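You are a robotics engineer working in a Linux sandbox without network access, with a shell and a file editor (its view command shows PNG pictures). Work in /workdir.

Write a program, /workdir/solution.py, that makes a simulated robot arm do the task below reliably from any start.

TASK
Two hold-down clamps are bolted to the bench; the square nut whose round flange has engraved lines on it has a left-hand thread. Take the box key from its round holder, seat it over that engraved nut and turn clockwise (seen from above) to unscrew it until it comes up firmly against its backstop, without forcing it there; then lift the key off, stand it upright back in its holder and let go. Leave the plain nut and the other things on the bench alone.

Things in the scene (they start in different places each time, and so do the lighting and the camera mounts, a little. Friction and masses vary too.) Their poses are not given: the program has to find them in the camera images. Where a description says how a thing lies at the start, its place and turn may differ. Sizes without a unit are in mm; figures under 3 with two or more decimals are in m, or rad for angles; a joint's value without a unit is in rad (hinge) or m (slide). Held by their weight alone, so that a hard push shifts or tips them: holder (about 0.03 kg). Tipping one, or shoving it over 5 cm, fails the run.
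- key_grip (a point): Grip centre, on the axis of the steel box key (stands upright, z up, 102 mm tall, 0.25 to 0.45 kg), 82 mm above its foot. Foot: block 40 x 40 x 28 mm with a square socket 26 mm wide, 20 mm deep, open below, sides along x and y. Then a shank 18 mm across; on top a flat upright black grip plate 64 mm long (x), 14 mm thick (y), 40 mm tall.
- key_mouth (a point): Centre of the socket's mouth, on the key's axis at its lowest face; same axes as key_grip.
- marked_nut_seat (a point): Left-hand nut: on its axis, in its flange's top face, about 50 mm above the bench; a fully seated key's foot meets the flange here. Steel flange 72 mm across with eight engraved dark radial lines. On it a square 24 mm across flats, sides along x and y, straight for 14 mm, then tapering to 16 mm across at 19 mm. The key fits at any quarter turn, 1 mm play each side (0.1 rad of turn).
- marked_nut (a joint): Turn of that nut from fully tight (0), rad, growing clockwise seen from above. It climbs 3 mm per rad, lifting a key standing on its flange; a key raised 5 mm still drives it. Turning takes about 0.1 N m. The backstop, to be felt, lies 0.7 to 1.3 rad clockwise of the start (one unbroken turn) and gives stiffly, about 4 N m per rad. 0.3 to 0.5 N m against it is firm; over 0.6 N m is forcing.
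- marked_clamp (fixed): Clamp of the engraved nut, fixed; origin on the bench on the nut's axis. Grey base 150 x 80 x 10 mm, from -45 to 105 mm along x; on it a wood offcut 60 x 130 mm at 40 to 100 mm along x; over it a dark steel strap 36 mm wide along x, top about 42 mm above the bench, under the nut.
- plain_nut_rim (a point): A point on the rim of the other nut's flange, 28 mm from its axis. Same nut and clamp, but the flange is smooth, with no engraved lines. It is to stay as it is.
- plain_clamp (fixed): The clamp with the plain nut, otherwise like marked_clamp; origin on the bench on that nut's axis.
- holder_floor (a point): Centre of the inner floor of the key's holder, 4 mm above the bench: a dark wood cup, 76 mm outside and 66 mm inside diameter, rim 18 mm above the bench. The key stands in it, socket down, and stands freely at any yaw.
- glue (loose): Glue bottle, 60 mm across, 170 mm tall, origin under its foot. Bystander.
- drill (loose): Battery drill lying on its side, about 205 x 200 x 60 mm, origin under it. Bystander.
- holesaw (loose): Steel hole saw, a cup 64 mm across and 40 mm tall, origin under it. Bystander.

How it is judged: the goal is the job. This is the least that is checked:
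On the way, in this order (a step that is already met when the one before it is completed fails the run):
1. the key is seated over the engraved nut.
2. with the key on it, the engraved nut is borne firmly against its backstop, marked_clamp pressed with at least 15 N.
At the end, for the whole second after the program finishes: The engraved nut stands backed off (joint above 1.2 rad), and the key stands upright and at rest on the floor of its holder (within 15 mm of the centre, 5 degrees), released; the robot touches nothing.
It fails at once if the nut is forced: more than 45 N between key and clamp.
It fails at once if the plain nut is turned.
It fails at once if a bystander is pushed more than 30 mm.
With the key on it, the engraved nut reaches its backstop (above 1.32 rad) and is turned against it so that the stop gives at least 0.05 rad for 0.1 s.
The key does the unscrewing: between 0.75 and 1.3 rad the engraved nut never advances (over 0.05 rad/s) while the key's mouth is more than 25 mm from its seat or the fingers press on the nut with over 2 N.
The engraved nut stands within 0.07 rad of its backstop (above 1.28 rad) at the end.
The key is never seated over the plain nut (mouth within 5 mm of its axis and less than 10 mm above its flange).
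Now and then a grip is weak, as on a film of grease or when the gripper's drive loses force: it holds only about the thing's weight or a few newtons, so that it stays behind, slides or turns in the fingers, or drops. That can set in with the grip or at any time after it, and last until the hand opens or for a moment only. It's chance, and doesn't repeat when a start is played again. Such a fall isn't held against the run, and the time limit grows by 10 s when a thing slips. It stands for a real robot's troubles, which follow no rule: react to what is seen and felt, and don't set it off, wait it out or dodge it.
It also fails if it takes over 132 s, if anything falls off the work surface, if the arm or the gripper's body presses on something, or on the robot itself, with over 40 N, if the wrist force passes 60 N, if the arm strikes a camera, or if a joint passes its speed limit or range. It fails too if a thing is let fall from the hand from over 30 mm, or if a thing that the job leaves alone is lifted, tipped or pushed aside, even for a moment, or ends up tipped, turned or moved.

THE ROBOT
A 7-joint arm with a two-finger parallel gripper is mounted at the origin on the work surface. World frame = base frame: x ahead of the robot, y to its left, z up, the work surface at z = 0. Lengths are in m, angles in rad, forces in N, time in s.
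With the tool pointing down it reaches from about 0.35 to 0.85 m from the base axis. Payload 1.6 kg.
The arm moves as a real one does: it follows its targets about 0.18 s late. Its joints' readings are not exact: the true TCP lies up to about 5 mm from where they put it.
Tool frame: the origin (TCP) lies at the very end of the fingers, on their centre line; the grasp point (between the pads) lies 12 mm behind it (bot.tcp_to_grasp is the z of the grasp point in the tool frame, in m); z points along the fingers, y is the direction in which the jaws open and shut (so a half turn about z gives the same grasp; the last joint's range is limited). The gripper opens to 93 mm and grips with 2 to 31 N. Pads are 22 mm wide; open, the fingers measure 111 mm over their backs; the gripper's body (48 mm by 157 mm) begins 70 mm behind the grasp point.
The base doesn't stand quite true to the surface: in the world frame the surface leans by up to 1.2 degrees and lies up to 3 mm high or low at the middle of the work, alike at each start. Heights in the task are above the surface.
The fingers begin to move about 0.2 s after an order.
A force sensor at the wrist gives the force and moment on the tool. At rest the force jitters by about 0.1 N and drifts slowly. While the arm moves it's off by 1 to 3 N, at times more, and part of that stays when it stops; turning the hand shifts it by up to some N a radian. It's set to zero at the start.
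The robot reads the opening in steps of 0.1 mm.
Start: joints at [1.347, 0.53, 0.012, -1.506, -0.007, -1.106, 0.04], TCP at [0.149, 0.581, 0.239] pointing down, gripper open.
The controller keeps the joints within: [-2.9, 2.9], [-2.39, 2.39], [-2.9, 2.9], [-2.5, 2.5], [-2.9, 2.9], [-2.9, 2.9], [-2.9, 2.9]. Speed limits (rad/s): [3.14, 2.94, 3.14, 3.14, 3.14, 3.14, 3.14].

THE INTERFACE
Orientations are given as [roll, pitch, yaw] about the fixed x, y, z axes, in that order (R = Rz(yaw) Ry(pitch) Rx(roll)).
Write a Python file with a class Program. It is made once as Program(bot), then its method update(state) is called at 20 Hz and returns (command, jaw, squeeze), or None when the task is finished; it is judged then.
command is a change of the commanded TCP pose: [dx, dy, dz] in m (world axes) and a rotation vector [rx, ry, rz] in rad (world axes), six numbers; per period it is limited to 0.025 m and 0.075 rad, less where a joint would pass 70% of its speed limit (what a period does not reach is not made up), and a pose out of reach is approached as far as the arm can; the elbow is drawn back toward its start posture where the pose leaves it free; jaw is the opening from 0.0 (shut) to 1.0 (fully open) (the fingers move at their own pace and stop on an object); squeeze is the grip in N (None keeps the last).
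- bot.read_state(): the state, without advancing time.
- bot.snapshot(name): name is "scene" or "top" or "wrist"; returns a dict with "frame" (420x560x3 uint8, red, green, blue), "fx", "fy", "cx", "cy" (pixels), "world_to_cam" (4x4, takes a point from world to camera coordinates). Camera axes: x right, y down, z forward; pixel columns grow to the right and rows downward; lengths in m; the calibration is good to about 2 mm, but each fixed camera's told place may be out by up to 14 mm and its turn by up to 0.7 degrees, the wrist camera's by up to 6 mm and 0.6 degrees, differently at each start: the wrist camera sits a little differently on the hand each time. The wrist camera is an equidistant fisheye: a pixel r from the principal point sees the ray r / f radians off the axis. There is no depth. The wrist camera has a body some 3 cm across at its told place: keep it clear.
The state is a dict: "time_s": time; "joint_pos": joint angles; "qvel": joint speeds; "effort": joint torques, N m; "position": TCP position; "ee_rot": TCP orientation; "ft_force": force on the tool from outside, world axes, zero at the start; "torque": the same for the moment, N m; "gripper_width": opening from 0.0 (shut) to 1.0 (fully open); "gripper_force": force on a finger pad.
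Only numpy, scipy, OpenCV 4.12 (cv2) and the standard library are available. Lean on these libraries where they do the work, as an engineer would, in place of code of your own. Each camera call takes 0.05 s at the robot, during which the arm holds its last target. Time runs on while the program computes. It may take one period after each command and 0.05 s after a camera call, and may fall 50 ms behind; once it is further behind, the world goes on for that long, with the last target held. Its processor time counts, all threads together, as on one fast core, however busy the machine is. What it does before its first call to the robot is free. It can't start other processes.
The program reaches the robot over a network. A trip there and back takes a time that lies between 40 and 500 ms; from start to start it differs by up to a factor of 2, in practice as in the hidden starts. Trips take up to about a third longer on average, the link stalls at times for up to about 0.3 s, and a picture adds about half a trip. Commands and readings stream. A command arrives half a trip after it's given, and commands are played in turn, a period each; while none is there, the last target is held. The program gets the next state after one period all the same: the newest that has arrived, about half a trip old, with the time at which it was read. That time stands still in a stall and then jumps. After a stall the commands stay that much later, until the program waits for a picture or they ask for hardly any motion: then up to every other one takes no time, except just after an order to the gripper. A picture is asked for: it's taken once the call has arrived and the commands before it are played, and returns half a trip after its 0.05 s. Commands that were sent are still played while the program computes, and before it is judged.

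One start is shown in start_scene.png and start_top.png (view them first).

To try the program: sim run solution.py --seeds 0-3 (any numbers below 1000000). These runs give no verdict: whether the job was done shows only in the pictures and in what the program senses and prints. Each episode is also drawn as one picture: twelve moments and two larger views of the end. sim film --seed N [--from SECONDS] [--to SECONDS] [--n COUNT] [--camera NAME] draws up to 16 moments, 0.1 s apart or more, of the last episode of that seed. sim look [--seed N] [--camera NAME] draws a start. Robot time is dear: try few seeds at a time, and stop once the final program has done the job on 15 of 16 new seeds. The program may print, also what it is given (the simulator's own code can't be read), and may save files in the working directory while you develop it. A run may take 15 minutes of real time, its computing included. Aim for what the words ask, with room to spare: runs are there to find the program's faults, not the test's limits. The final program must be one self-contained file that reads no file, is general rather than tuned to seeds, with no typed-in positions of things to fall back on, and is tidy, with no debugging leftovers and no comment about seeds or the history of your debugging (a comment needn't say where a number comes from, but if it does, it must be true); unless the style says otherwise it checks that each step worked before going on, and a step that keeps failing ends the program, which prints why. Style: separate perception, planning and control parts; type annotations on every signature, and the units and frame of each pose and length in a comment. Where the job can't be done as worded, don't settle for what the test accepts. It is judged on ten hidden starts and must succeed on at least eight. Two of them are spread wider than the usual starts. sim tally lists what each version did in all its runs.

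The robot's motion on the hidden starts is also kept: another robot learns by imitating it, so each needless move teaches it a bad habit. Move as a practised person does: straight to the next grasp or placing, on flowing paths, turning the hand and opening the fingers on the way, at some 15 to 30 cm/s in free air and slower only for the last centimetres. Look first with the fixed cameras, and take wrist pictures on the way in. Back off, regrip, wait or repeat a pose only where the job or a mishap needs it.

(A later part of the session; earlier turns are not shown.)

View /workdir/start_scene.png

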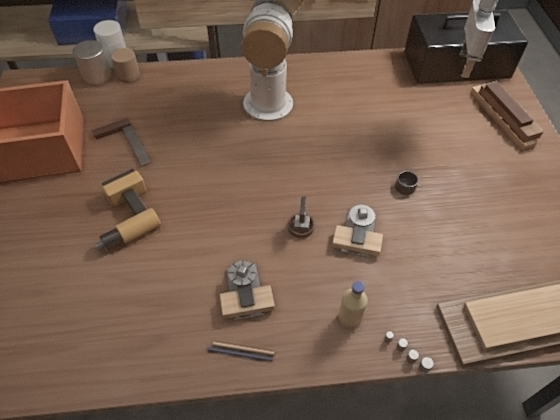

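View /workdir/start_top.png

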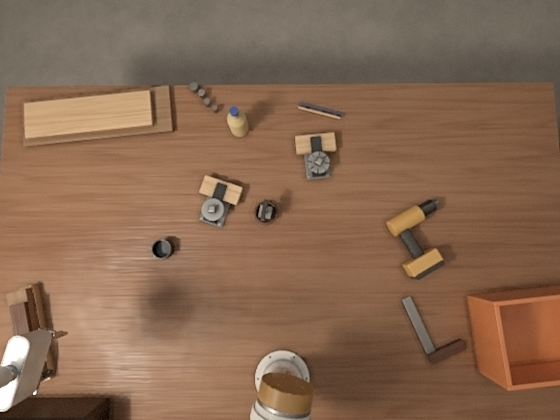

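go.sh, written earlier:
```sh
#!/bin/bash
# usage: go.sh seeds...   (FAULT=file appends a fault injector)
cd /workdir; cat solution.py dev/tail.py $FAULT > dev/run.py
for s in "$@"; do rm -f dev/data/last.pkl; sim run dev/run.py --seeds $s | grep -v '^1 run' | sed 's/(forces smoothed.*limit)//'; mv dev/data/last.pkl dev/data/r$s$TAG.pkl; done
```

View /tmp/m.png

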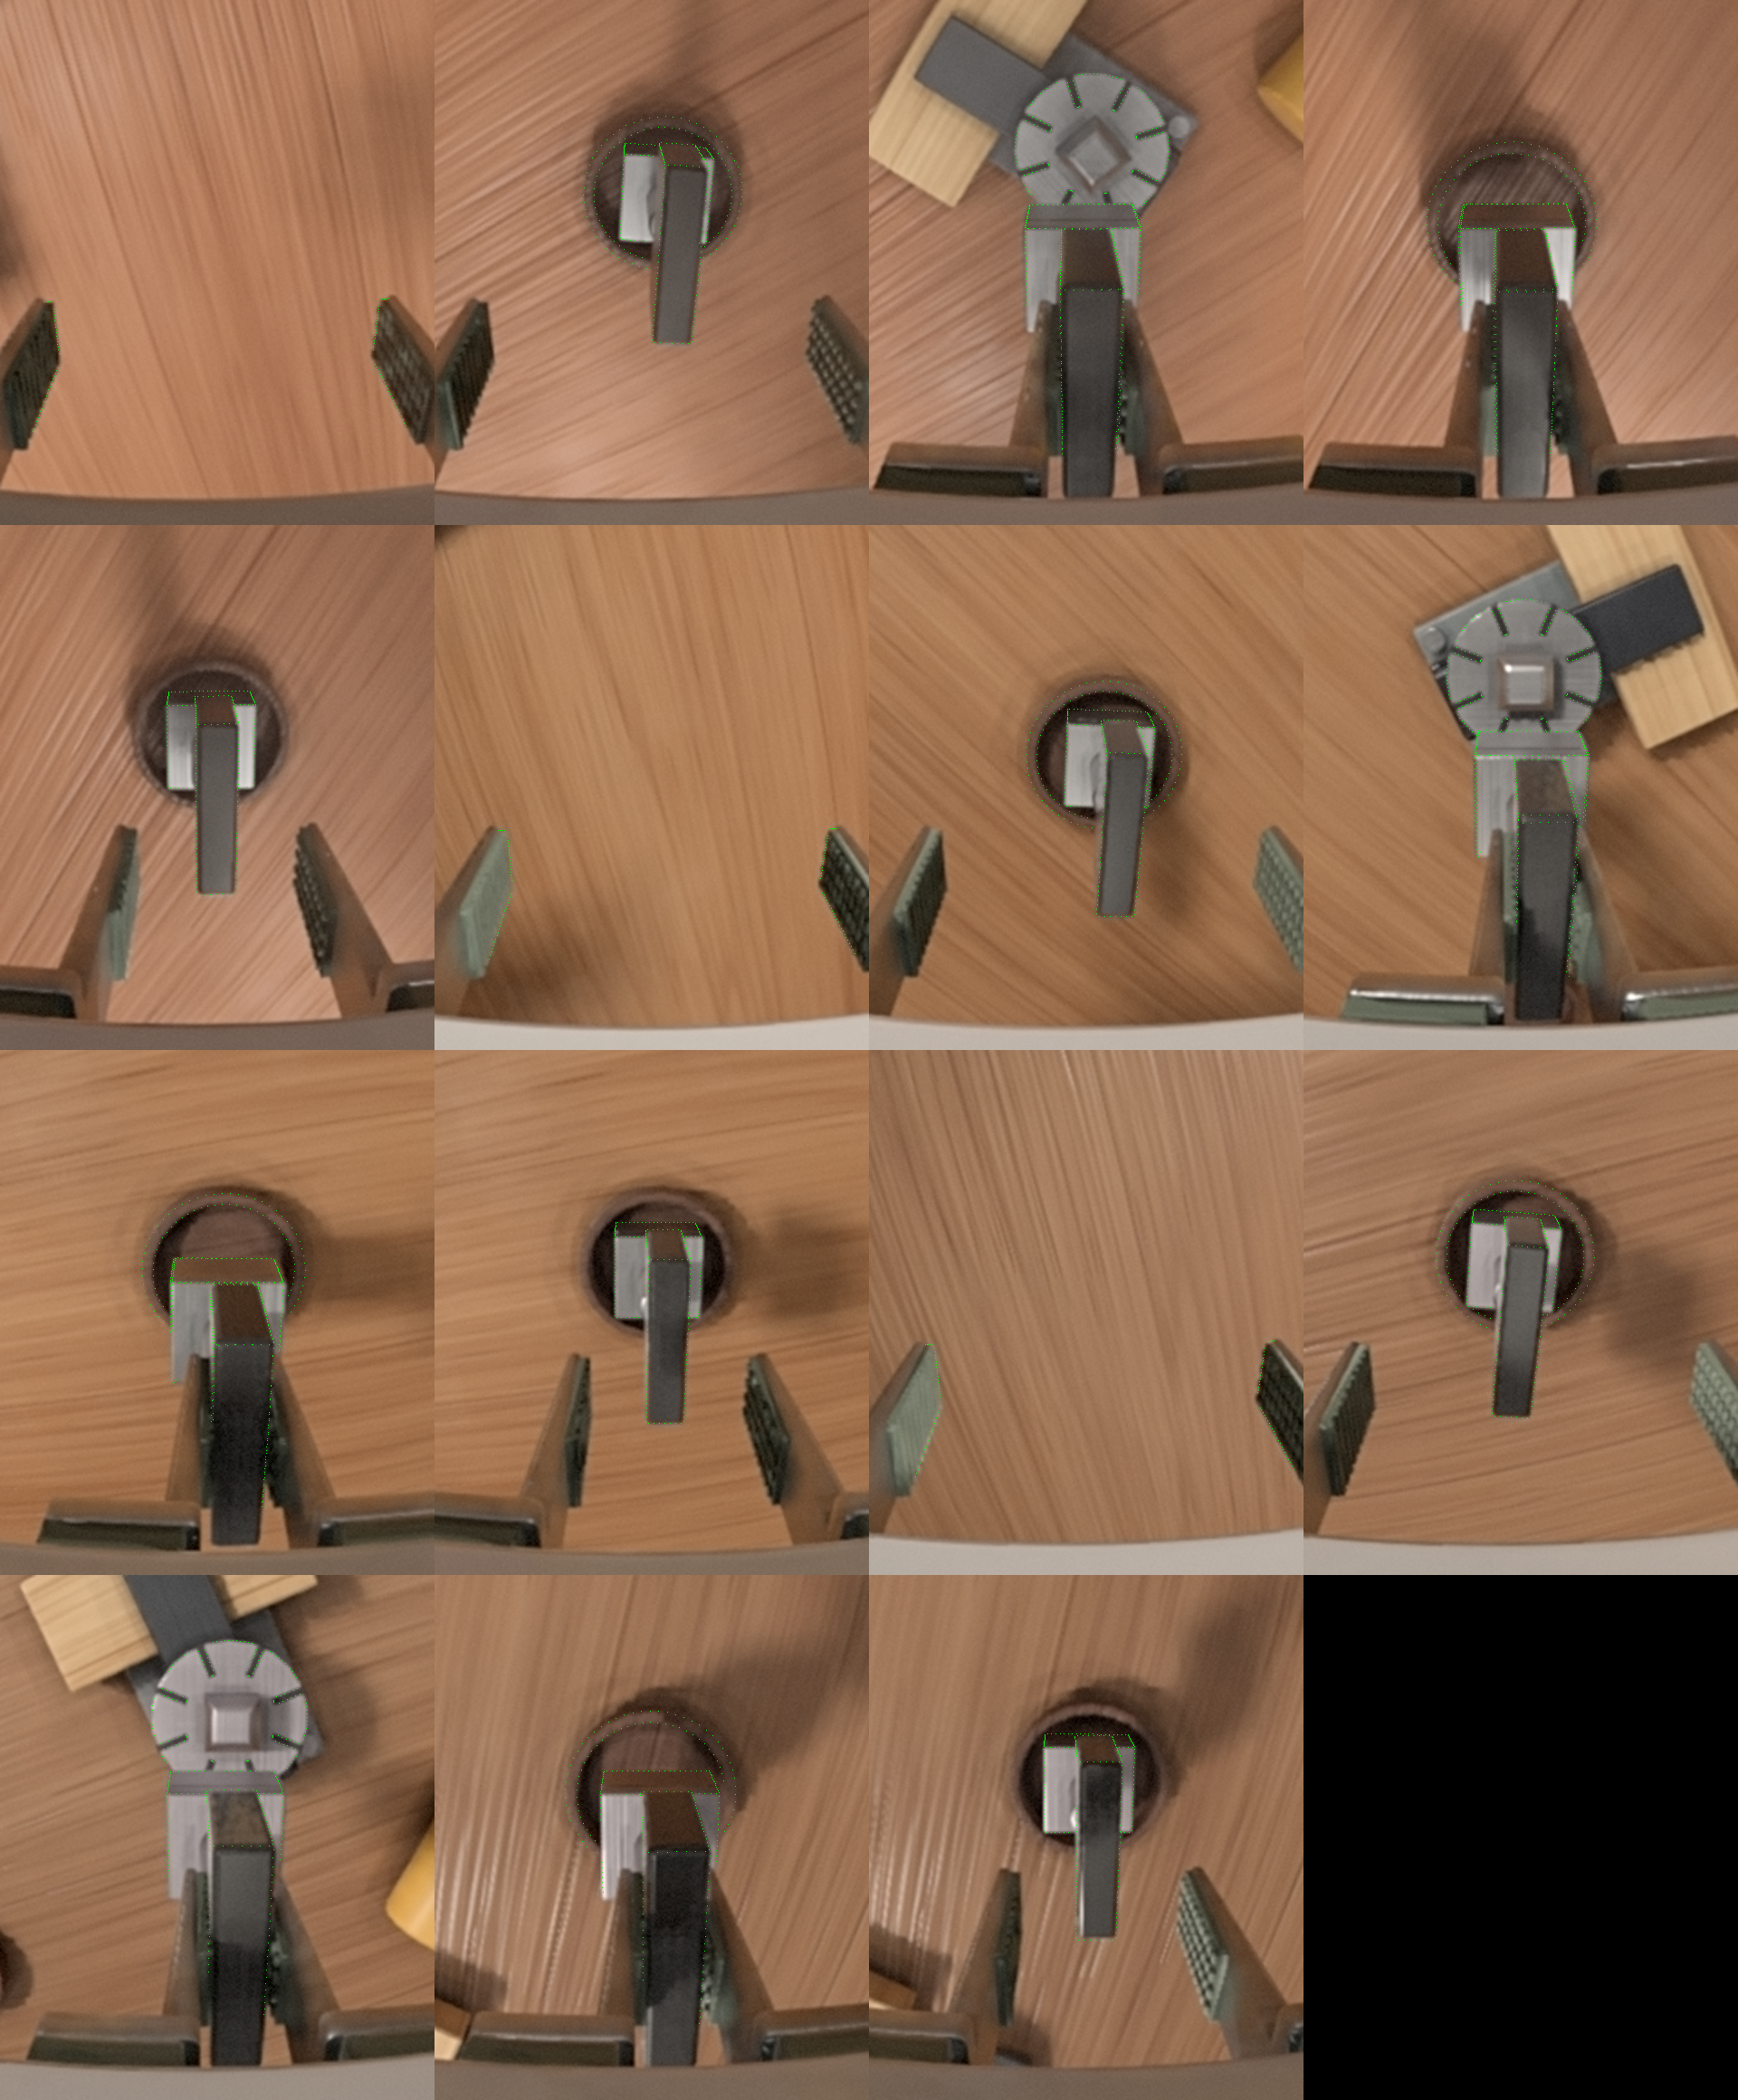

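```bash
cd /workdir; PYTHONPATH=dev python3 - <<'E'
from ed import *
rep("(doubt, 0.001, doubt, 1e-4, 10 * doubt, 1e-4))","(doubt, 0.001, doubt, 0.004, 10 * doubt, 0.004))")
cut("    moved = np.linalg.norm(key[:3, 3]","def find_nut(",'''    slip = difference(np.linalg.inv(expected) @ key, pose()) * (1, 0, 1, 0, 1, 0)
    beyond_noise = np.any(abs(slip[::2]) > (0.003, 0.006, 0.05))
    if beyond_noise and score > max(0.12, 1.3 * rated(expected, 0.0007)[0]):
        return expected @ pose(*np.split(slip, 2))
    return None


def resting_keys(place: Array) -> list[Pose]:
    """The ways the key can rest on the bench with its shank over place (m, world)."""
    attitudes = [(pose(), 12), (pose(rotvec=(0, np.radians(79), 0)), 24),
                 (pose(rotvec=(np.radians(100), 0, 0)), 24)]
    keys = []
    for attitude, turns in attitudes:
        lowest = min(box.corners()[:, 2].min() for box in key_boxes(attitude))
        rested = shifted(attitude, -np.append((attitude @ KEY_SHANK.centre)[:2, 3], lowest))
        keys += [upright(place, k * np.pi / 12) @ rested for k in range(turns)]
    return keys


def find_lost_key(view: View, place: Array, stands: Sequence[Pose],
                  screens: Sequence[Box]) -> Pose | None:
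    """The key on one of the stands, or resting on the bench within 0.2 m of place (m, world)."""
    shifts = lattice((0.2, 0.2, 0), 0.003).reshape(-1, 3)
    coarse, fine = edge_tensor(view, 1.5), edge_tensor(view, 0.8)
    cold = coldness(cv2.GaussianBlur(view.image, None, 1.5))
    options = [(key, shifts) for key in resting_keys(place)]
    options += [(upright(stand[:3, 3], k * np.pi / 12), lattice((0.012, 0.012, 0), 0.003))
                for stand in stands for k in range(12)]
    guesses = []
    for key, near in options:
        near = near.reshape(-1, 3)
        for box in key_boxes(key)[::2]:
            tops = near + np.append(box.centre[:2, 3], box.corners()[:, 2].max())
            near = near[sample(cold, view.project(tops[None]))[0] > 0.25] if len(near) else near
        if len(near):
            edges = placed_edges(key, key_edges(view, key, ())[::3])
            scores = edge_support(view, coarse, edges, near)
            guesses.append((scores.max(), shifted(key, near[scores.argmax()])))
    fits = []
    for _, key in sorted(guesses, key=lambda guess: -guess[0])[:5]:
        for _ in range(2):
            edges = key_edges(view, key, screens)
            key, agreed = refine(view, edges, key, (0.004, 0.004, 0.004, 0.06, 0.06, 0.06))
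        fits.append((agreed * edge_support(view, fine, placed_edges(key, edges), NO_SHIFT)[0], key))
    score, key = max(fits, key=lambda fit: fit[0], default=(0, None))
    return key if score > 0.2 else None


''')
rep('''    colour = sample(top.image, top.project(points))
    warmth = (colour[..., 0] - colour[..., 2]) / (colour.sum(-1) + 90)
    cold = np.clip(1 - warmth / np.median(warmth), 0, 1)
''','''    cold = coldness(sample(top.image, top.project(points)))
''')
rep("def steel_spots(",'''def coldness(image: Array) -> Array:
    """0 where a picture of the bench has the colour of its wood, 1 where it is grey or black."""
    warmth = (image[..., 0] - image[..., 2]) / (image.sum(-1) + 90)
    return np.clip(1 - warmth / np.median(warmth), 0, 1)


def steel_spots(''')
rep("MOST_TORQUE = 0.46","MOST_TORQUE = 0.44")
cut("    def land(","class Turner",'''    def land(self, goal: Pose, entry: float, enough: float) -> Motion:
        """Line up over goal, clear of entry, and sink until the key lands or is below enough.

        entry, enough and the returned final height are in m above goal. Readings come
        late, so the pace falls to a creep at goal's level.
        """
        level = goal[2, 3]
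        over = at_height(goal, max(self.target[2, 3], level + entry + 0.015))
        lining_up = deque(blend(self.target, [Leg(over)]))
        self.squeeze, speed = LIGHT_GRIP, 0.0
        while True:
            seen = self.hand()[2, 3] - level
            landed = self.load()[2] > (TOUCH_FORCE if seen < 0.004 else BLOCKED_FORCE)
            if landed or seen < enough:
                height = seen if landed else min(seen, 0)
                yield from self.follow([Leg(at_height(self.target, level + height))])
                return height
            if len(lining_up) * PERIOD < 0.3:
                speed = min(speed + 0.3 * PERIOD, 2.2 * max(self.target[2, 3] - level, 0) + 0.0015)
            command = lining_up.popleft() if lining_up else np.zeros(6)
            command[2] -= speed * PERIOD
            yield from self.step(command)


''')
rep('''                if (yield from self.arm.land(self.key @ self.grasp, SQUARE_HEIGHT)) < 0.005:
''','''                height = yield from self.arm.land(self.key @ self.grasp, SQUARE_HEIGHT, -0.008)
                if abs(height) < 0.008:
''')
rep("self.grasp, depth)) < depth - 0.005","self.grasp, depth, 0.003)) < 0.008")
rep('''            except Mishap as mishap:
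                print(f"At {self.arm.time():.1f} s {mishap}.")
            yield from self.arm.release()
''','''                yield from self.arm.release()
            except Mishap as mishap:
                print(f"At {self.arm.time():.1f} s {mishap}.")
                yield from self.arm.release()
                if isinstance(mishap, KeyLost):
                    yield from self.search_for_key(mishap.hand)
''')
rep("    def take_key(",'''    def search_for_key(self, lost_at: Pose) -> Motion:
        """Look down from high over the place where the key was lost."""
        over = at_height(upright(lost_at[:3, 3], yaw_of(self.arm.target)) @ GRASP, 0.19)
        self.arm.opening = JAW_SPAN
        yield from self.arm.follow(hop(self.arm.target, over, over[2, 3]))
        view, hand = yield from self.look()
        bench = np.append(over[:2, 3], self.holder[2, 3] - HOLDER_FLOOR)
        key = find_lost_key(view, bench, (self.holder, self.nut), hand_boxes(hand, JAW_SPAN))
        if key is None:
            raise Failure("the key is lost")
        if lean_of(key) > 0.2:
            raise Failure(f"the key lies {lean_of(key)}")
        self.key = upright(key[:3, 3], nearest_turn(yaw_of(key), yaw_of(hand), np.pi))

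    def take_key(''')
save()
E
cat > dev/fault.sh <<'E'
#!/bin/bash
# usage: fault.sh seed phase tick mode ticks
cd /workdir; cat > dev/fault.py <<F
_n=[0]
def _fault(s,r,names,st):
    if '$2' in '/'.join(names) or _n[0]>=$3: _n[0]+=1
    if $3<=_n[0]<$3+$5:
        if r[1]>0.1: _n[0]=10**6; return r
        return (r[0],0.0148/0.093,r[2]) if '$4'=='open' else (r[0],r[1],2.0)
    return r
Program.fault=_fault
F
FAULT=dev/fault.py TAG=f dev/go.sh $1
E
chmod +x dev/fault.sh; dev/fault.sh 6 seat_key 24 open 10; dev/fault.sh 8 return_key 26 open 10; dev/fault.sh 15 seat_key/land 1 open 10; dev/fault.sh 7 seat_key 1 weak 999
cat > dev/show2.py <<'E'
import sys,pickle,cv2,numpy as np
rows=[]
for s in sys.argv[1:]:
    R=pickle.load(open(f'dev/data/r{s}.pkl','rb'))
    F=[f for f in R['fits'] if f[4]=='find_lost_key'];k=F[0][0] if F else -1
    im=R['pics'][k][1]['frame'][...,::-1].copy()
    if F:
        f=max([f for f in F if f[0]==k],key=lambda f:f[3]);print(s,f[2][:3].round(3),f[3])
        for u in f[1].round().astype(int):cv2.circle(im,tuple(u),0,(0,255,0))
    rows.append(im)
while len(rows)%2:rows.append(rows[0]*0)
cv2.imwrite('/tmp/m.png',np.vstack([np.hstack(rows[i:i+2]) for i in range(0,len(rows),2)]))
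E
python3 dev/show2.py 6f 8f 15f 7f
```

View /tmp/m.png

```text
seed 6: ran (14.77 s, 1.11 s of it while the program computed)
  peaks : {'wrist_N': 3.98, 'joint_speed': 0.2}
  printed:
    At 10.6 s the key slipped out of the fingers.
    Stopped: the key is lost.
seed 6 drawn, picture: /workdir/pics/film_26_6.png
seed 8: ran (31.53 s, 1.04 s of it while the program computed)
  peaks : {'wrist_N': 9.97, 'joint_speed': 0.26}
  printed:
    The backstop bore 0.40 N m after 1.18 rad.
    At 27.1 s the key slipped out of the fingers.
    Stopped: the key lies 1.7347472643956212.
seed 8 drawn, picture: /workdir/pics/film_27_8.png
seed 15: ran (17.31 s, 1.57 s of it while the program computed)
  peaks : {'wrist_N': 5.77, 'joint_speed': 0.31}
  printed:
    At 12.5 s the key slipped out of the fingers.
    Stopped: the key lies 1.2593123186882789.
seed 15 drawn, picture: /workdir/pics/film_28_15.png
seed 7: ran (33.26 s, 0.77 s of it while the program computed)
  peaks : {'wrist_N': 7.64, 'joint_speed': 0.24}
  printed:
    At 15.9 s the key turned in the fingers.
    The backstop bore 0.40 N m after 0.63 rad.
    Done: the nut is at its backstop and the key stands in its holder.
seed 7 drawn, picture: /workdir/pics/film_29_7.png
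6f [[ 0.14  -0.99   0.005  0.714]
 [ 0.985  0.14   0.099  0.3  ]
 [-0.098 -0.009  0.995 -0.004]] 0.5373134328358209
8f [[-0.947  0.045  0.317  0.479]
 [ 0.32   0.158  0.934  0.039]
 [-0.008  0.986 -0.164  0.026]] 0.8213058419243986
15f [[-0.274 -0.128 -0.953  0.448]
 [-0.957  0.133  0.257  0.298]
 [ 0.094  0.983 -0.159  0.025]] 0.689795918367347
```

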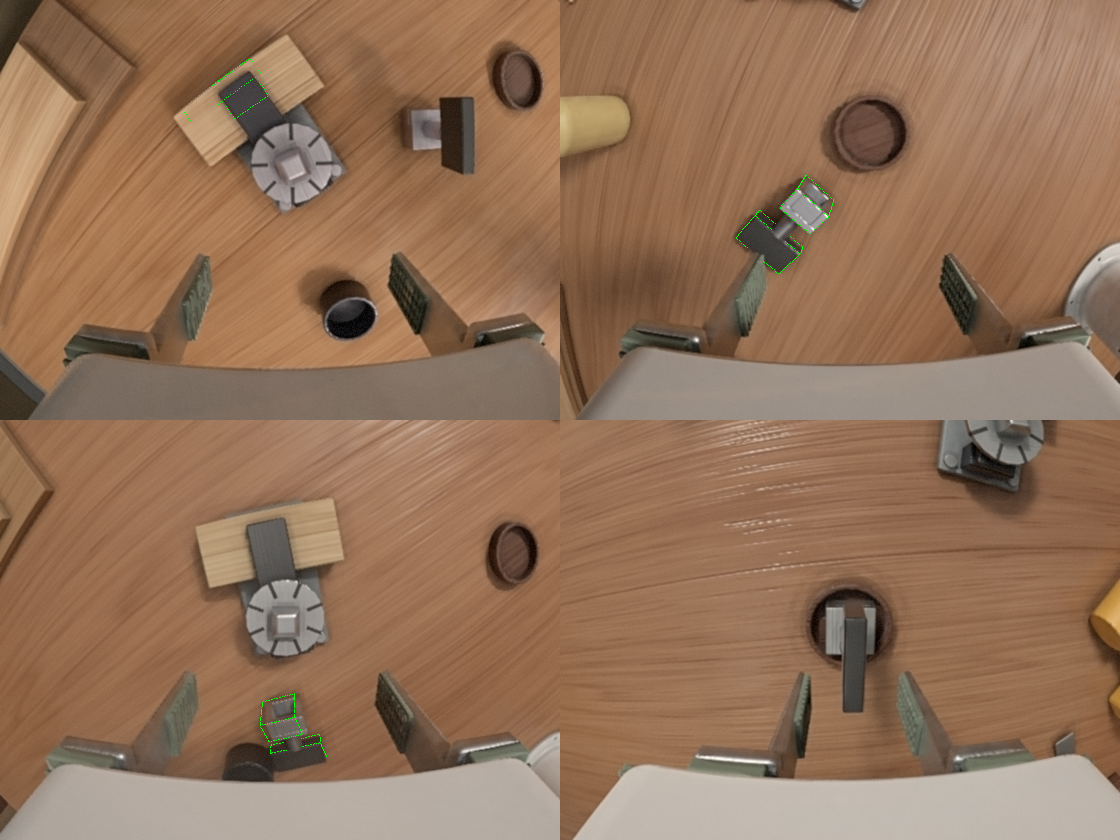

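```bash
cd /workdir; PYTHONPATH=dev python3 - <<'E'
from ed import *
cut("def find_lost_key(","def find_nut(",'''def find_lost_key(view: View, place: Array, stands: Sequence[Pose],
                  screens: Sequence[Box]) -> Pose | None:
    """The key on one of the stands, or resting on the bench within 0.2 m of place (m, world)."""
    coarse, fine = edge_tensor(view, 1.5), edge_tensor(view, 0.8)
    cold = cv2.dilate(coldness(cv2.GaussianBlur(view.image, None, 2)), np.ones((13, 13)))
    far, close = (lattice((reach, reach, 0), 0.003).reshape(-1, 3) for reach in (0.2, 0.012))
    options = [(key, far) for key in resting_keys(place)]
    options += [(upright(s[:3, 3], k * np.pi / 12), close) for s in stands for k in range(12)]
    guesses = []
    for key, shifts in options:
        middles = np.array([box.centre[:3, 3] for box in key_boxes(key)])
        shifts = shifts[sample(cold, view.project(middles[:, None] + shifts)).mean(0) > 0.4]
        if len(shifts):
            edges = placed_edges(key, key_edges(view, key, ())[::4])
            scores = edge_support(view, coarse, edges, shifts)
            guesses.append((scores.max(), shifted(key, shifts[scores.argmax()])))
    fits = []
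    for _, guess in sorted(guesses, key=lambda rated: -rated[0])[:10]:
        edges = key_edges(view, guess, screens)
        if len(edges) > 100:
            key, agreed = refine(view, edges, guess, (0.003, 0.003, 0.003, 0.03, 0.03, 0.03))
            fits.append((agreed * support_at(view, fine, edges, key), key))
    score, key = max(fits, key=lambda rated: rated[0], default=(0, None))
    return key if score > 0.2 else None


''')
rep("NO_SHIFT = np.zeros((1, 3))\n\n\n","")
rep("def search(",'''def support_at(view: View, tensor: Array, edges: Edges, frame: Pose) -> float:
    """The edge support for a thing with these edges (own frame) at frame."""
    return float(edge_support(view, tensor, placed_edges(frame, edges), np.zeros((1, 3)))[0])


def search(''')
rep("edge_support(view, tensor, placed_edges(key, crossing), NO_SHIFT)[0]","support_at(view, tensor, crossing, key)")
cut("\n    def square_support(","def find_holder(",'''    return max((nut, nut @ spin(np.pi / 4)),  # the lines look the same for both
               key=lambda at: support_at(view, tensor, unhidden(view, square, at, screens), at))


''')
rep("LIGHT_GRIP, FIRM_GRIP = 15.0, 31.0  # N; the light one lets the key give if it lands hard\n","LIGHT_GRIP, FIRM_GRIP = 12.0, 31.0  # N; the light one lets the key give if it lands hard\nPIVOT_GRIP = 2.5         # N, lets the key swivel between the pads\n")
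rep("    glue: Array | None  # the bottle's cap, m, world; None if not seen\n","    glue: Array | None  # the bottle's cap, m, world; None if not seen\n    things: Array       # centres of the things on the bench, m, world\n")
rep("    return Layout(key, nut, glue_cap(top, scene)) if nut_score > 0.4 and key_score > 0.25 else None","    if nut_score < 0.4 or key_score < 0.25:\n        return None\n    return Layout(key, nut, glue_cap(top, scene), spots)")
rep("self.key, self.nut, self.glue = layout","self.key, self.nut, self.glue, self.things = layout")
rep("        self.grasp: Pose = GRASP ","        self.things = np.empty((0, 3))  # m, world\n        self.grasp: Pose = GRASP ")
rep("def stands_on(",'''def righting_arc(key: Pose, bench: float) -> tuple[list[Pose], Pose]:
    """Hand poses, one per period, that stand a lying key up; and the key's pose after them.

    The hand points down and pinches the plate loosely, near its top. The key swivels between
    the pads and rolls over the lower edge of its foot, to stand where the foot lay.
    bench is the world z of the surface, m.
    """
    pinch, half_foot, tip = 0.090, KEY_FOOT.half[0], 0.008  # m; the TCP is tip below the pinch
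    up = np.array([0.0, 0.0, 1.0])
    along = np.append(key[:2, 2], 0) / np.linalg.norm(key[:2, 2])
    yaw = nearest_turn(np.arctan2(along[1], along[0]), 0, np.pi)
    stand = np.append(key[:2, 3], bench) + half_foot * along
    progress = np.r_[0, np.cumsum(eased_shares(3.0))][:, None]
    lean = lean_of(key) * (1 - progress)
    path = (stand + along * (pinch * np.sin(lean) + half_foot * (1 - np.cos(lean)))
            + up * (pinch * np.cos(lean) + half_foot * np.sin(lean) - tip))
    first = apply(key, pinch * up) - tip * up
    first[2] = max(first[2], bench + 0.002)
    path += (first - path[0]) * np.clip(1 - progress / 0.6, 0, 1)
    lies_flat = abs(key[2, 1]) > abs(key[2, 0])
    return ([upright(point, yaw) @ GRASP @ pose((0, 0, GRASP[2, 3])) for point in path],
            upright(stand, nearest_turn(yaw + lies_flat * np.pi / 2, 0, np.pi)))


def stands_on(''')
rep("[upright(point, yaw) @ GRASP @ pose((0, 0, GRASP[2, 3])) for","[pointing_down(point, yaw) for")
rep("def at_height(",'''def pointing_down(position: ArrayLike, yaw: float) -> Pose:
    return upright(position, yaw) @ pose(rotvec=(np.pi, 0, 0))


def grasp_of(key: Pose) -> Pose:
    """The upright hand on the plate of a standing key."""
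    return pointing_down((key @ GRASP)[:3, 3], yaw_of(key))


def at_height(''')
rep("raised(upright(self.key[:3, 3], yaw_of(self.key)) @ GRASP, LOOK_RISE)","raised(grasp_of(self.key), LOOK_RISE)")
rep('''        hand = upright(self.key[:3, 3], yaw_of(self.key)) @ GRASP
        hand[:3, 3] = (self.key @ GRASP)[:3, 3]
''','''        hand = grasp_of(self.key)
''')
cut("    def search_for_key(","    def take_key(",'''    def recover_key(self, lost_at: Pose) -> Motion:
        """Look down from high over the place where the key was lost; stand it up if it fell."""
        levels = self.holder[2, 3] - HOLDER_FLOOR, self.nut[2, 3] - FLANGE_HEIGHT - NUT_CLIMB / 2
        stands = self.holder, self.nut, raised(self.nut, SQUARE_HEIGHT - 0.003)
        for _ in range(MOST_TRIES):
            over = at_height(pointing_down(lost_at[:3, 3], yaw_of(lost_at)), SEARCH_HEIGHT)
            self.arm.opening = JAW_SPAN
            yield from self.arm.follow(hop(self.arm.target, over, SEARCH_HEIGHT))
            view, hand = yield from self.look()
            bench = np.average(levels, weights=[level_distance(over, self.nut),
                                                level_distance(over, self.holder)])
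            key = find_lost_key(view, np.append(over[:2, 3], bench), stands,
                                hand_boxes(hand, JAW_SPAN))
            if key is None:
                lost_at = self.key
            elif lean_of(key) > 0.3:
                lost_at = yield from self.stand_key_up(key, bench)
            else:
                self.key = upright(key[:3, 3], nearest_turn(yaw_of(key), yaw_of(hand) / 2, np.pi))
                return
        raise Failure("the key was not found" if key is None else "the fallen key will not stand")

    def stand_key_up(self, key: Pose, bench: float) -> Motion:
        """Raise the lying key onto its foot, on the bench (m, world z); return its new Pose."""
        arc, standing = righting_arc(key, bench)
        width = 2 * abs(arc[0][:3, 1] @ key[:3, :3]).round() @ KEY_PLATE.half
        self.arm.opening = width + 0.016
        fingers = apply(arc[0], np.outer((-1, 1), (0, self.arm.opening / 2, 0)))
        if cdist(fingers[:, :2], self.things[:, :2]).min() < HOLDER_OUTER:
            raise Failure("the fallen key lies too close to another thing to be taken")
        yield from self.arm.land(arc[0], 0.08, 0.003)
        yield from self.arm.grip(width, PIVOT_GRIP)
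        for hand in arc:
            yield from self.arm.step(difference(hand, self.arm.target))
        yield from self.arm.release()
        return standing

''')
rep("self.search_for_key(","self.recover_key(")
rep("from scipy.spatial.transform","from scipy.spatial.distance import cdist\nfrom scipy.spatial.transform")
rep("CLEARANCE = 0.030 ","SEARCH_HEIGHT = 0.19  # m, world z of the TCP while it looks for a lost key\nCLEARANCE = 0.030 ")
cut("    def grip(","    def land(",'''    def grip(self, width: float, squeeze: float) -> Motion:
        """Close with squeeze (N) on something width (m) across."""
        self.opening, self.squeeze = 0.0, squeeze
        deadline = self.time() + 3
        while abs(self.gap() - width) > 0.002 or self.readings[-1]["gripper_force"] < 0.3:
            if self.time() > deadline:
                raise Mishap(f"the jaws closed to {1000 * self.gap():.1f} mm, not onto the plate")
            yield from self.pause(PERIOD)

    def release(self) -> Motion:
        """Open the jaws and wait until they have parted from what they held."""
        parted = min(self.gap() + 0.002, JAW_SPAN - 0.002)
        self.opening, self.holding = np.clip(parted + 0.02, NEAR_OPENING, JAW_SPAN), False
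        deadline = self.time() + 3
        while self.gap() < parted:
            if self.time() > deadline:
                raise Failure("the jaws do not let go")
            yield from self.pause(PERIOD)

''')
rep("        yield from self.arm.grip()\n","        yield from self.arm.grip(PLATE_THICKNESS, LIGHT_GRIP)\n        self.arm.holding = True\n")
rep("except Failure as failure:","except (Failure, Mishap) as failure:")
save()
E
cat > dev/t_lost.py <<'E'
import sys,pickle,time;sys.path.insert(0,'.')
import solution as S
from solution import *
np.set_printoptions(precision=3,suppress=True,linewidth=190)
r0=S.refine
def rf(v,e,g,d):
    T,q=r0(v,e,g,d);print('   ',T[:3,3],'lean %.2f q %.2f sup %.2f'%(lean_of(T),q,support_at(v,edge_tensor(v,.8),e,T)),len(e));return T,q
S.refine=rf
for s in sys.argv[1:]:
    n,w,st,b,h=pickle.load(open(f'dev/data/r{s}.pkl','rb'))['pics'][-1]
    v,hand=WristCamera(*b['camera']).resolve(w);t=time.time()
    z=np.average([b['holder'][2,3]-.004,b['nut'][2,3]-.0515],weights=[level_distance(hand,b['nut']),level_distance(hand,b['holder'])])
    k=find_lost_key(v,np.append(hand[:2,3],z),(b['holder'],b['nut']),hand_boxes(hand,.093));print(s,z,time.time()-t,None if k is None else k[:3,3])
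E
python3 dev/t_lost.py 6f 8f 15f
```

```text
    [0.721 0.263 0.025] lean 1.37 q 0.60 sup 0.34 192
    [ 0.714  0.301 -0.001] lean 0.02 q 0.49 sup 0.38 134
    [0.622 0.438 0.004] lean 0.02 q 0.24 sup 0.05 188
    [0.716 0.279 0.007] lean 0.05 q 0.39 sup 0.24 114
    [0.637 0.292 0.027] lean 1.78 q 0.33 sup 0.24 220
    [0.72  0.261 0.026] lean 1.36 q 0.41 sup 0.25 192
    [0.365 0.3   0.024] lean 1.49 q 0.37 sup 0.24 195
    [0.727 0.254 0.026] lean 1.69 q 0.47 sup 0.35 223
    [0.728 0.303 0.021] lean 1.72 q 0.39 sup 0.33 223
    [0.601 0.458 0.004] lean 0.03 q 0.36 sup 0.04 119
6f 0.002645716504588675 2.7479329109191895 [0.721 0.263 0.025]
    [0.479 0.039 0.026] lean 1.74 q 0.82 sup 0.54 291
    [0.481 0.045 0.019] lean 1.40 q 0.42 sup 0.41 118
    [0.324 0.061 0.002] lean 0.02 q 0.20 sup 0.06 162
    [0.489 0.072 0.024] lean 1.75 q 0.37 sup 0.29 163
    [0.325 0.044 0.003] lean 0.03 q 0.21 sup 0.04 168
    [ 0.492  0.137 -0.   ] lean 0.06 q 0.21 sup 0.05 141
    [0.472 0.041 0.032] lean 1.73 q 0.56 sup 0.36 289
    [0.441 0.122 0.023] lean 1.77 q 0.31 sup 0.14 270
    [0.317 0.06  0.003] lean 0.03 q 0.20 sup -0.00 113
    [0.566 0.076 0.027] lean 1.77 q 0.31 sup 0.13 285
8f 0.0014411930318007783 1.875009536743164 [0.479 0.039 0.026]
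    [0.581 0.167 0.016] lean 1.41 q 0.32 sup 0.27 122
    [0.448 0.298 0.025] lean 1.73 q 0.68 sup 0.35 247
    [0.641 0.228 0.024] lean 1.46 q 0.42 sup 0.29 191
    [0.532 0.163 0.019] lean 1.38 q 0.32 sup 0.19 294
    [0.416 0.305 0.002] lean 0.05 q 0.49 sup 0.16 175
    [0.525 0.24  0.025] lean 1.26 q 0.44 sup 0.20 294
    [0.586 0.207 0.   ] lean 0.06 q 0.38 sup 0.29 138
    [0.621 0.188 0.02 ] lean 1.79 q 0.38 sup 0.23 223
    [0.511 0.225 0.023] lean 1.86 q 0.41 sup 0.23 343
15f 0.0008349755570196309 2.9070518016815186 [0.448 0.298 0.025]
```

```bash
cd /workdir; PYTHONPATH=dev python3 - <<'E'
from ed import *
rep("within 0.2 m of place (m, world).","within 25 cm of place (m, world).")
rep("cv2.dilate(coldness(cv2.GaussianBlur(view.image, None, 2)), np.ones((13, 13)))","cv2.GaussianBlur(coldness(view.image), None, 6)")
rep("for reach in (0.2, 0.012)","for reach in (0.25, 0.012)")
rep("for box in key_boxes(key)])\n        shifts = shifts[sample(cold, view.project(middles[:, None] + shifts)).mean(0) > 0.4]","for box in key_boxes(key)])\n        shifts = shifts[sample(cold, view.project(middles[:, None] + shifts)).min(0) > 0.3]")
rep("    return key if score > 0.2 else None","    return key if score > 0.21 else None")
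save()
E
python3 dev/t_lost.py 6f 8f 15f | awk '$0!~/q 0\.[0-3]/'
```

```text
    [ 0.714  0.301 -0.001] lean 0.02 q 0.49 sup 0.38 134
    [0.714 0.282 0.008] lean 0.04 q 0.42 sup 0.24 114
    [0.717 0.3   0.025] lean 1.31 q 0.45 sup 0.25 192
    [ 0.554  0.19  -0.   ] lean 0.05 q 0.44 sup 0.33 302
6f 0.002645716504588675 1.5145649909973145 None
    [0.479 0.039 0.026] lean 1.74 q 0.82 sup 0.54 291
    [0.481 0.045 0.019] lean 1.40 q 0.42 sup 0.41 118
    [0.472 0.041 0.032] lean 1.73 q 0.56 sup 0.36 289
    [0.486 0.064 0.009] lean 0.04 q 0.43 sup 0.19 294
    [0.525 0.124 0.024] lean 1.87 q 0.42 sup 0.19 228
    [0.488 0.137 0.02 ] lean 1.83 q 0.41 sup 0.21 229
8f 0.0014411930318007783 1.758960247039795 [0.479 0.039 0.026]
    [0.448 0.298 0.025] lean 1.73 q 0.68 sup 0.35 247
    [0.416 0.305 0.002] lean 0.05 q 0.49 sup 0.16 175
    [0.616 0.21  0.006] lean 0.01 q 0.51 sup 0.24 138
    [0.48  0.209 0.026] lean 1.43 q 0.41 sup 0.24 268
    [ 0.543  0.22  -0.006] lean 0.04 q 0.41 sup 0.22 222
15f 0.0008349755570196309 2.338562250137329 [0.448 0.298 0.025]
```

```bash
cd /workdir; cat > dev/t_l2.py <<'E'
import sys,pickle,time;sys.path.insert(0,'.')
from solution import *
np.set_printoptions(precision=3,suppress=True,linewidth=190)
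n,w,st,b,h=pickle.load(open(f'dev/data/r6f.pkl','rb'))['pics'][-1]
v,hand=WristCamera(*b['camera']).resolve(w)
G=[upright((.554,.19,.003),a) for a in np.arange(36)*np.pi/36]
k=search(v,[(g,key_edges(v,g,())) for g in G],lattice((.03,.03,0),.002));e=key_edges(v,k,())
print(k[:3,3],yaw_of(k))
k,q=refine(v,e,k,(.003,)*3+(.03,)*3);print(k,q,support_at(v,edge_tensor(v,.8),e,k))
c=cv2.GaussianBlur(coldness(v.image), None, 6);print(sample(c,v.project(np.array([[x.centre[:3,3] for x in key_boxes(k)]]))))
im=cv2.resize(w['frame'][80:190,380:500,::-1],None,fx=6,fy=6,interpolation=cv2.INTER_CUBIC)
for u in v.project(apply(k,e[:,:3])):cv2.circle(im,tuple(((u-[380,80]+.5)*6).astype(int)),1,(0,255,0),-1)
cv2.imwrite('/tmp/m.png',im)
E
python3 dev/t_l2.py
```

View /tmp/m.png

```text
[0.562 0.182 0.003] 2.530727415391778
[[-0.814 -0.58  -0.023  0.563]
 [ 0.58  -0.813 -0.039  0.183]
 [ 0.004 -0.045  0.999 -0.001]
 [ 0.     0.     0.     1.   ]] 0.73 0.6761390673834861
[[0.845 0.622 0.374]]
```

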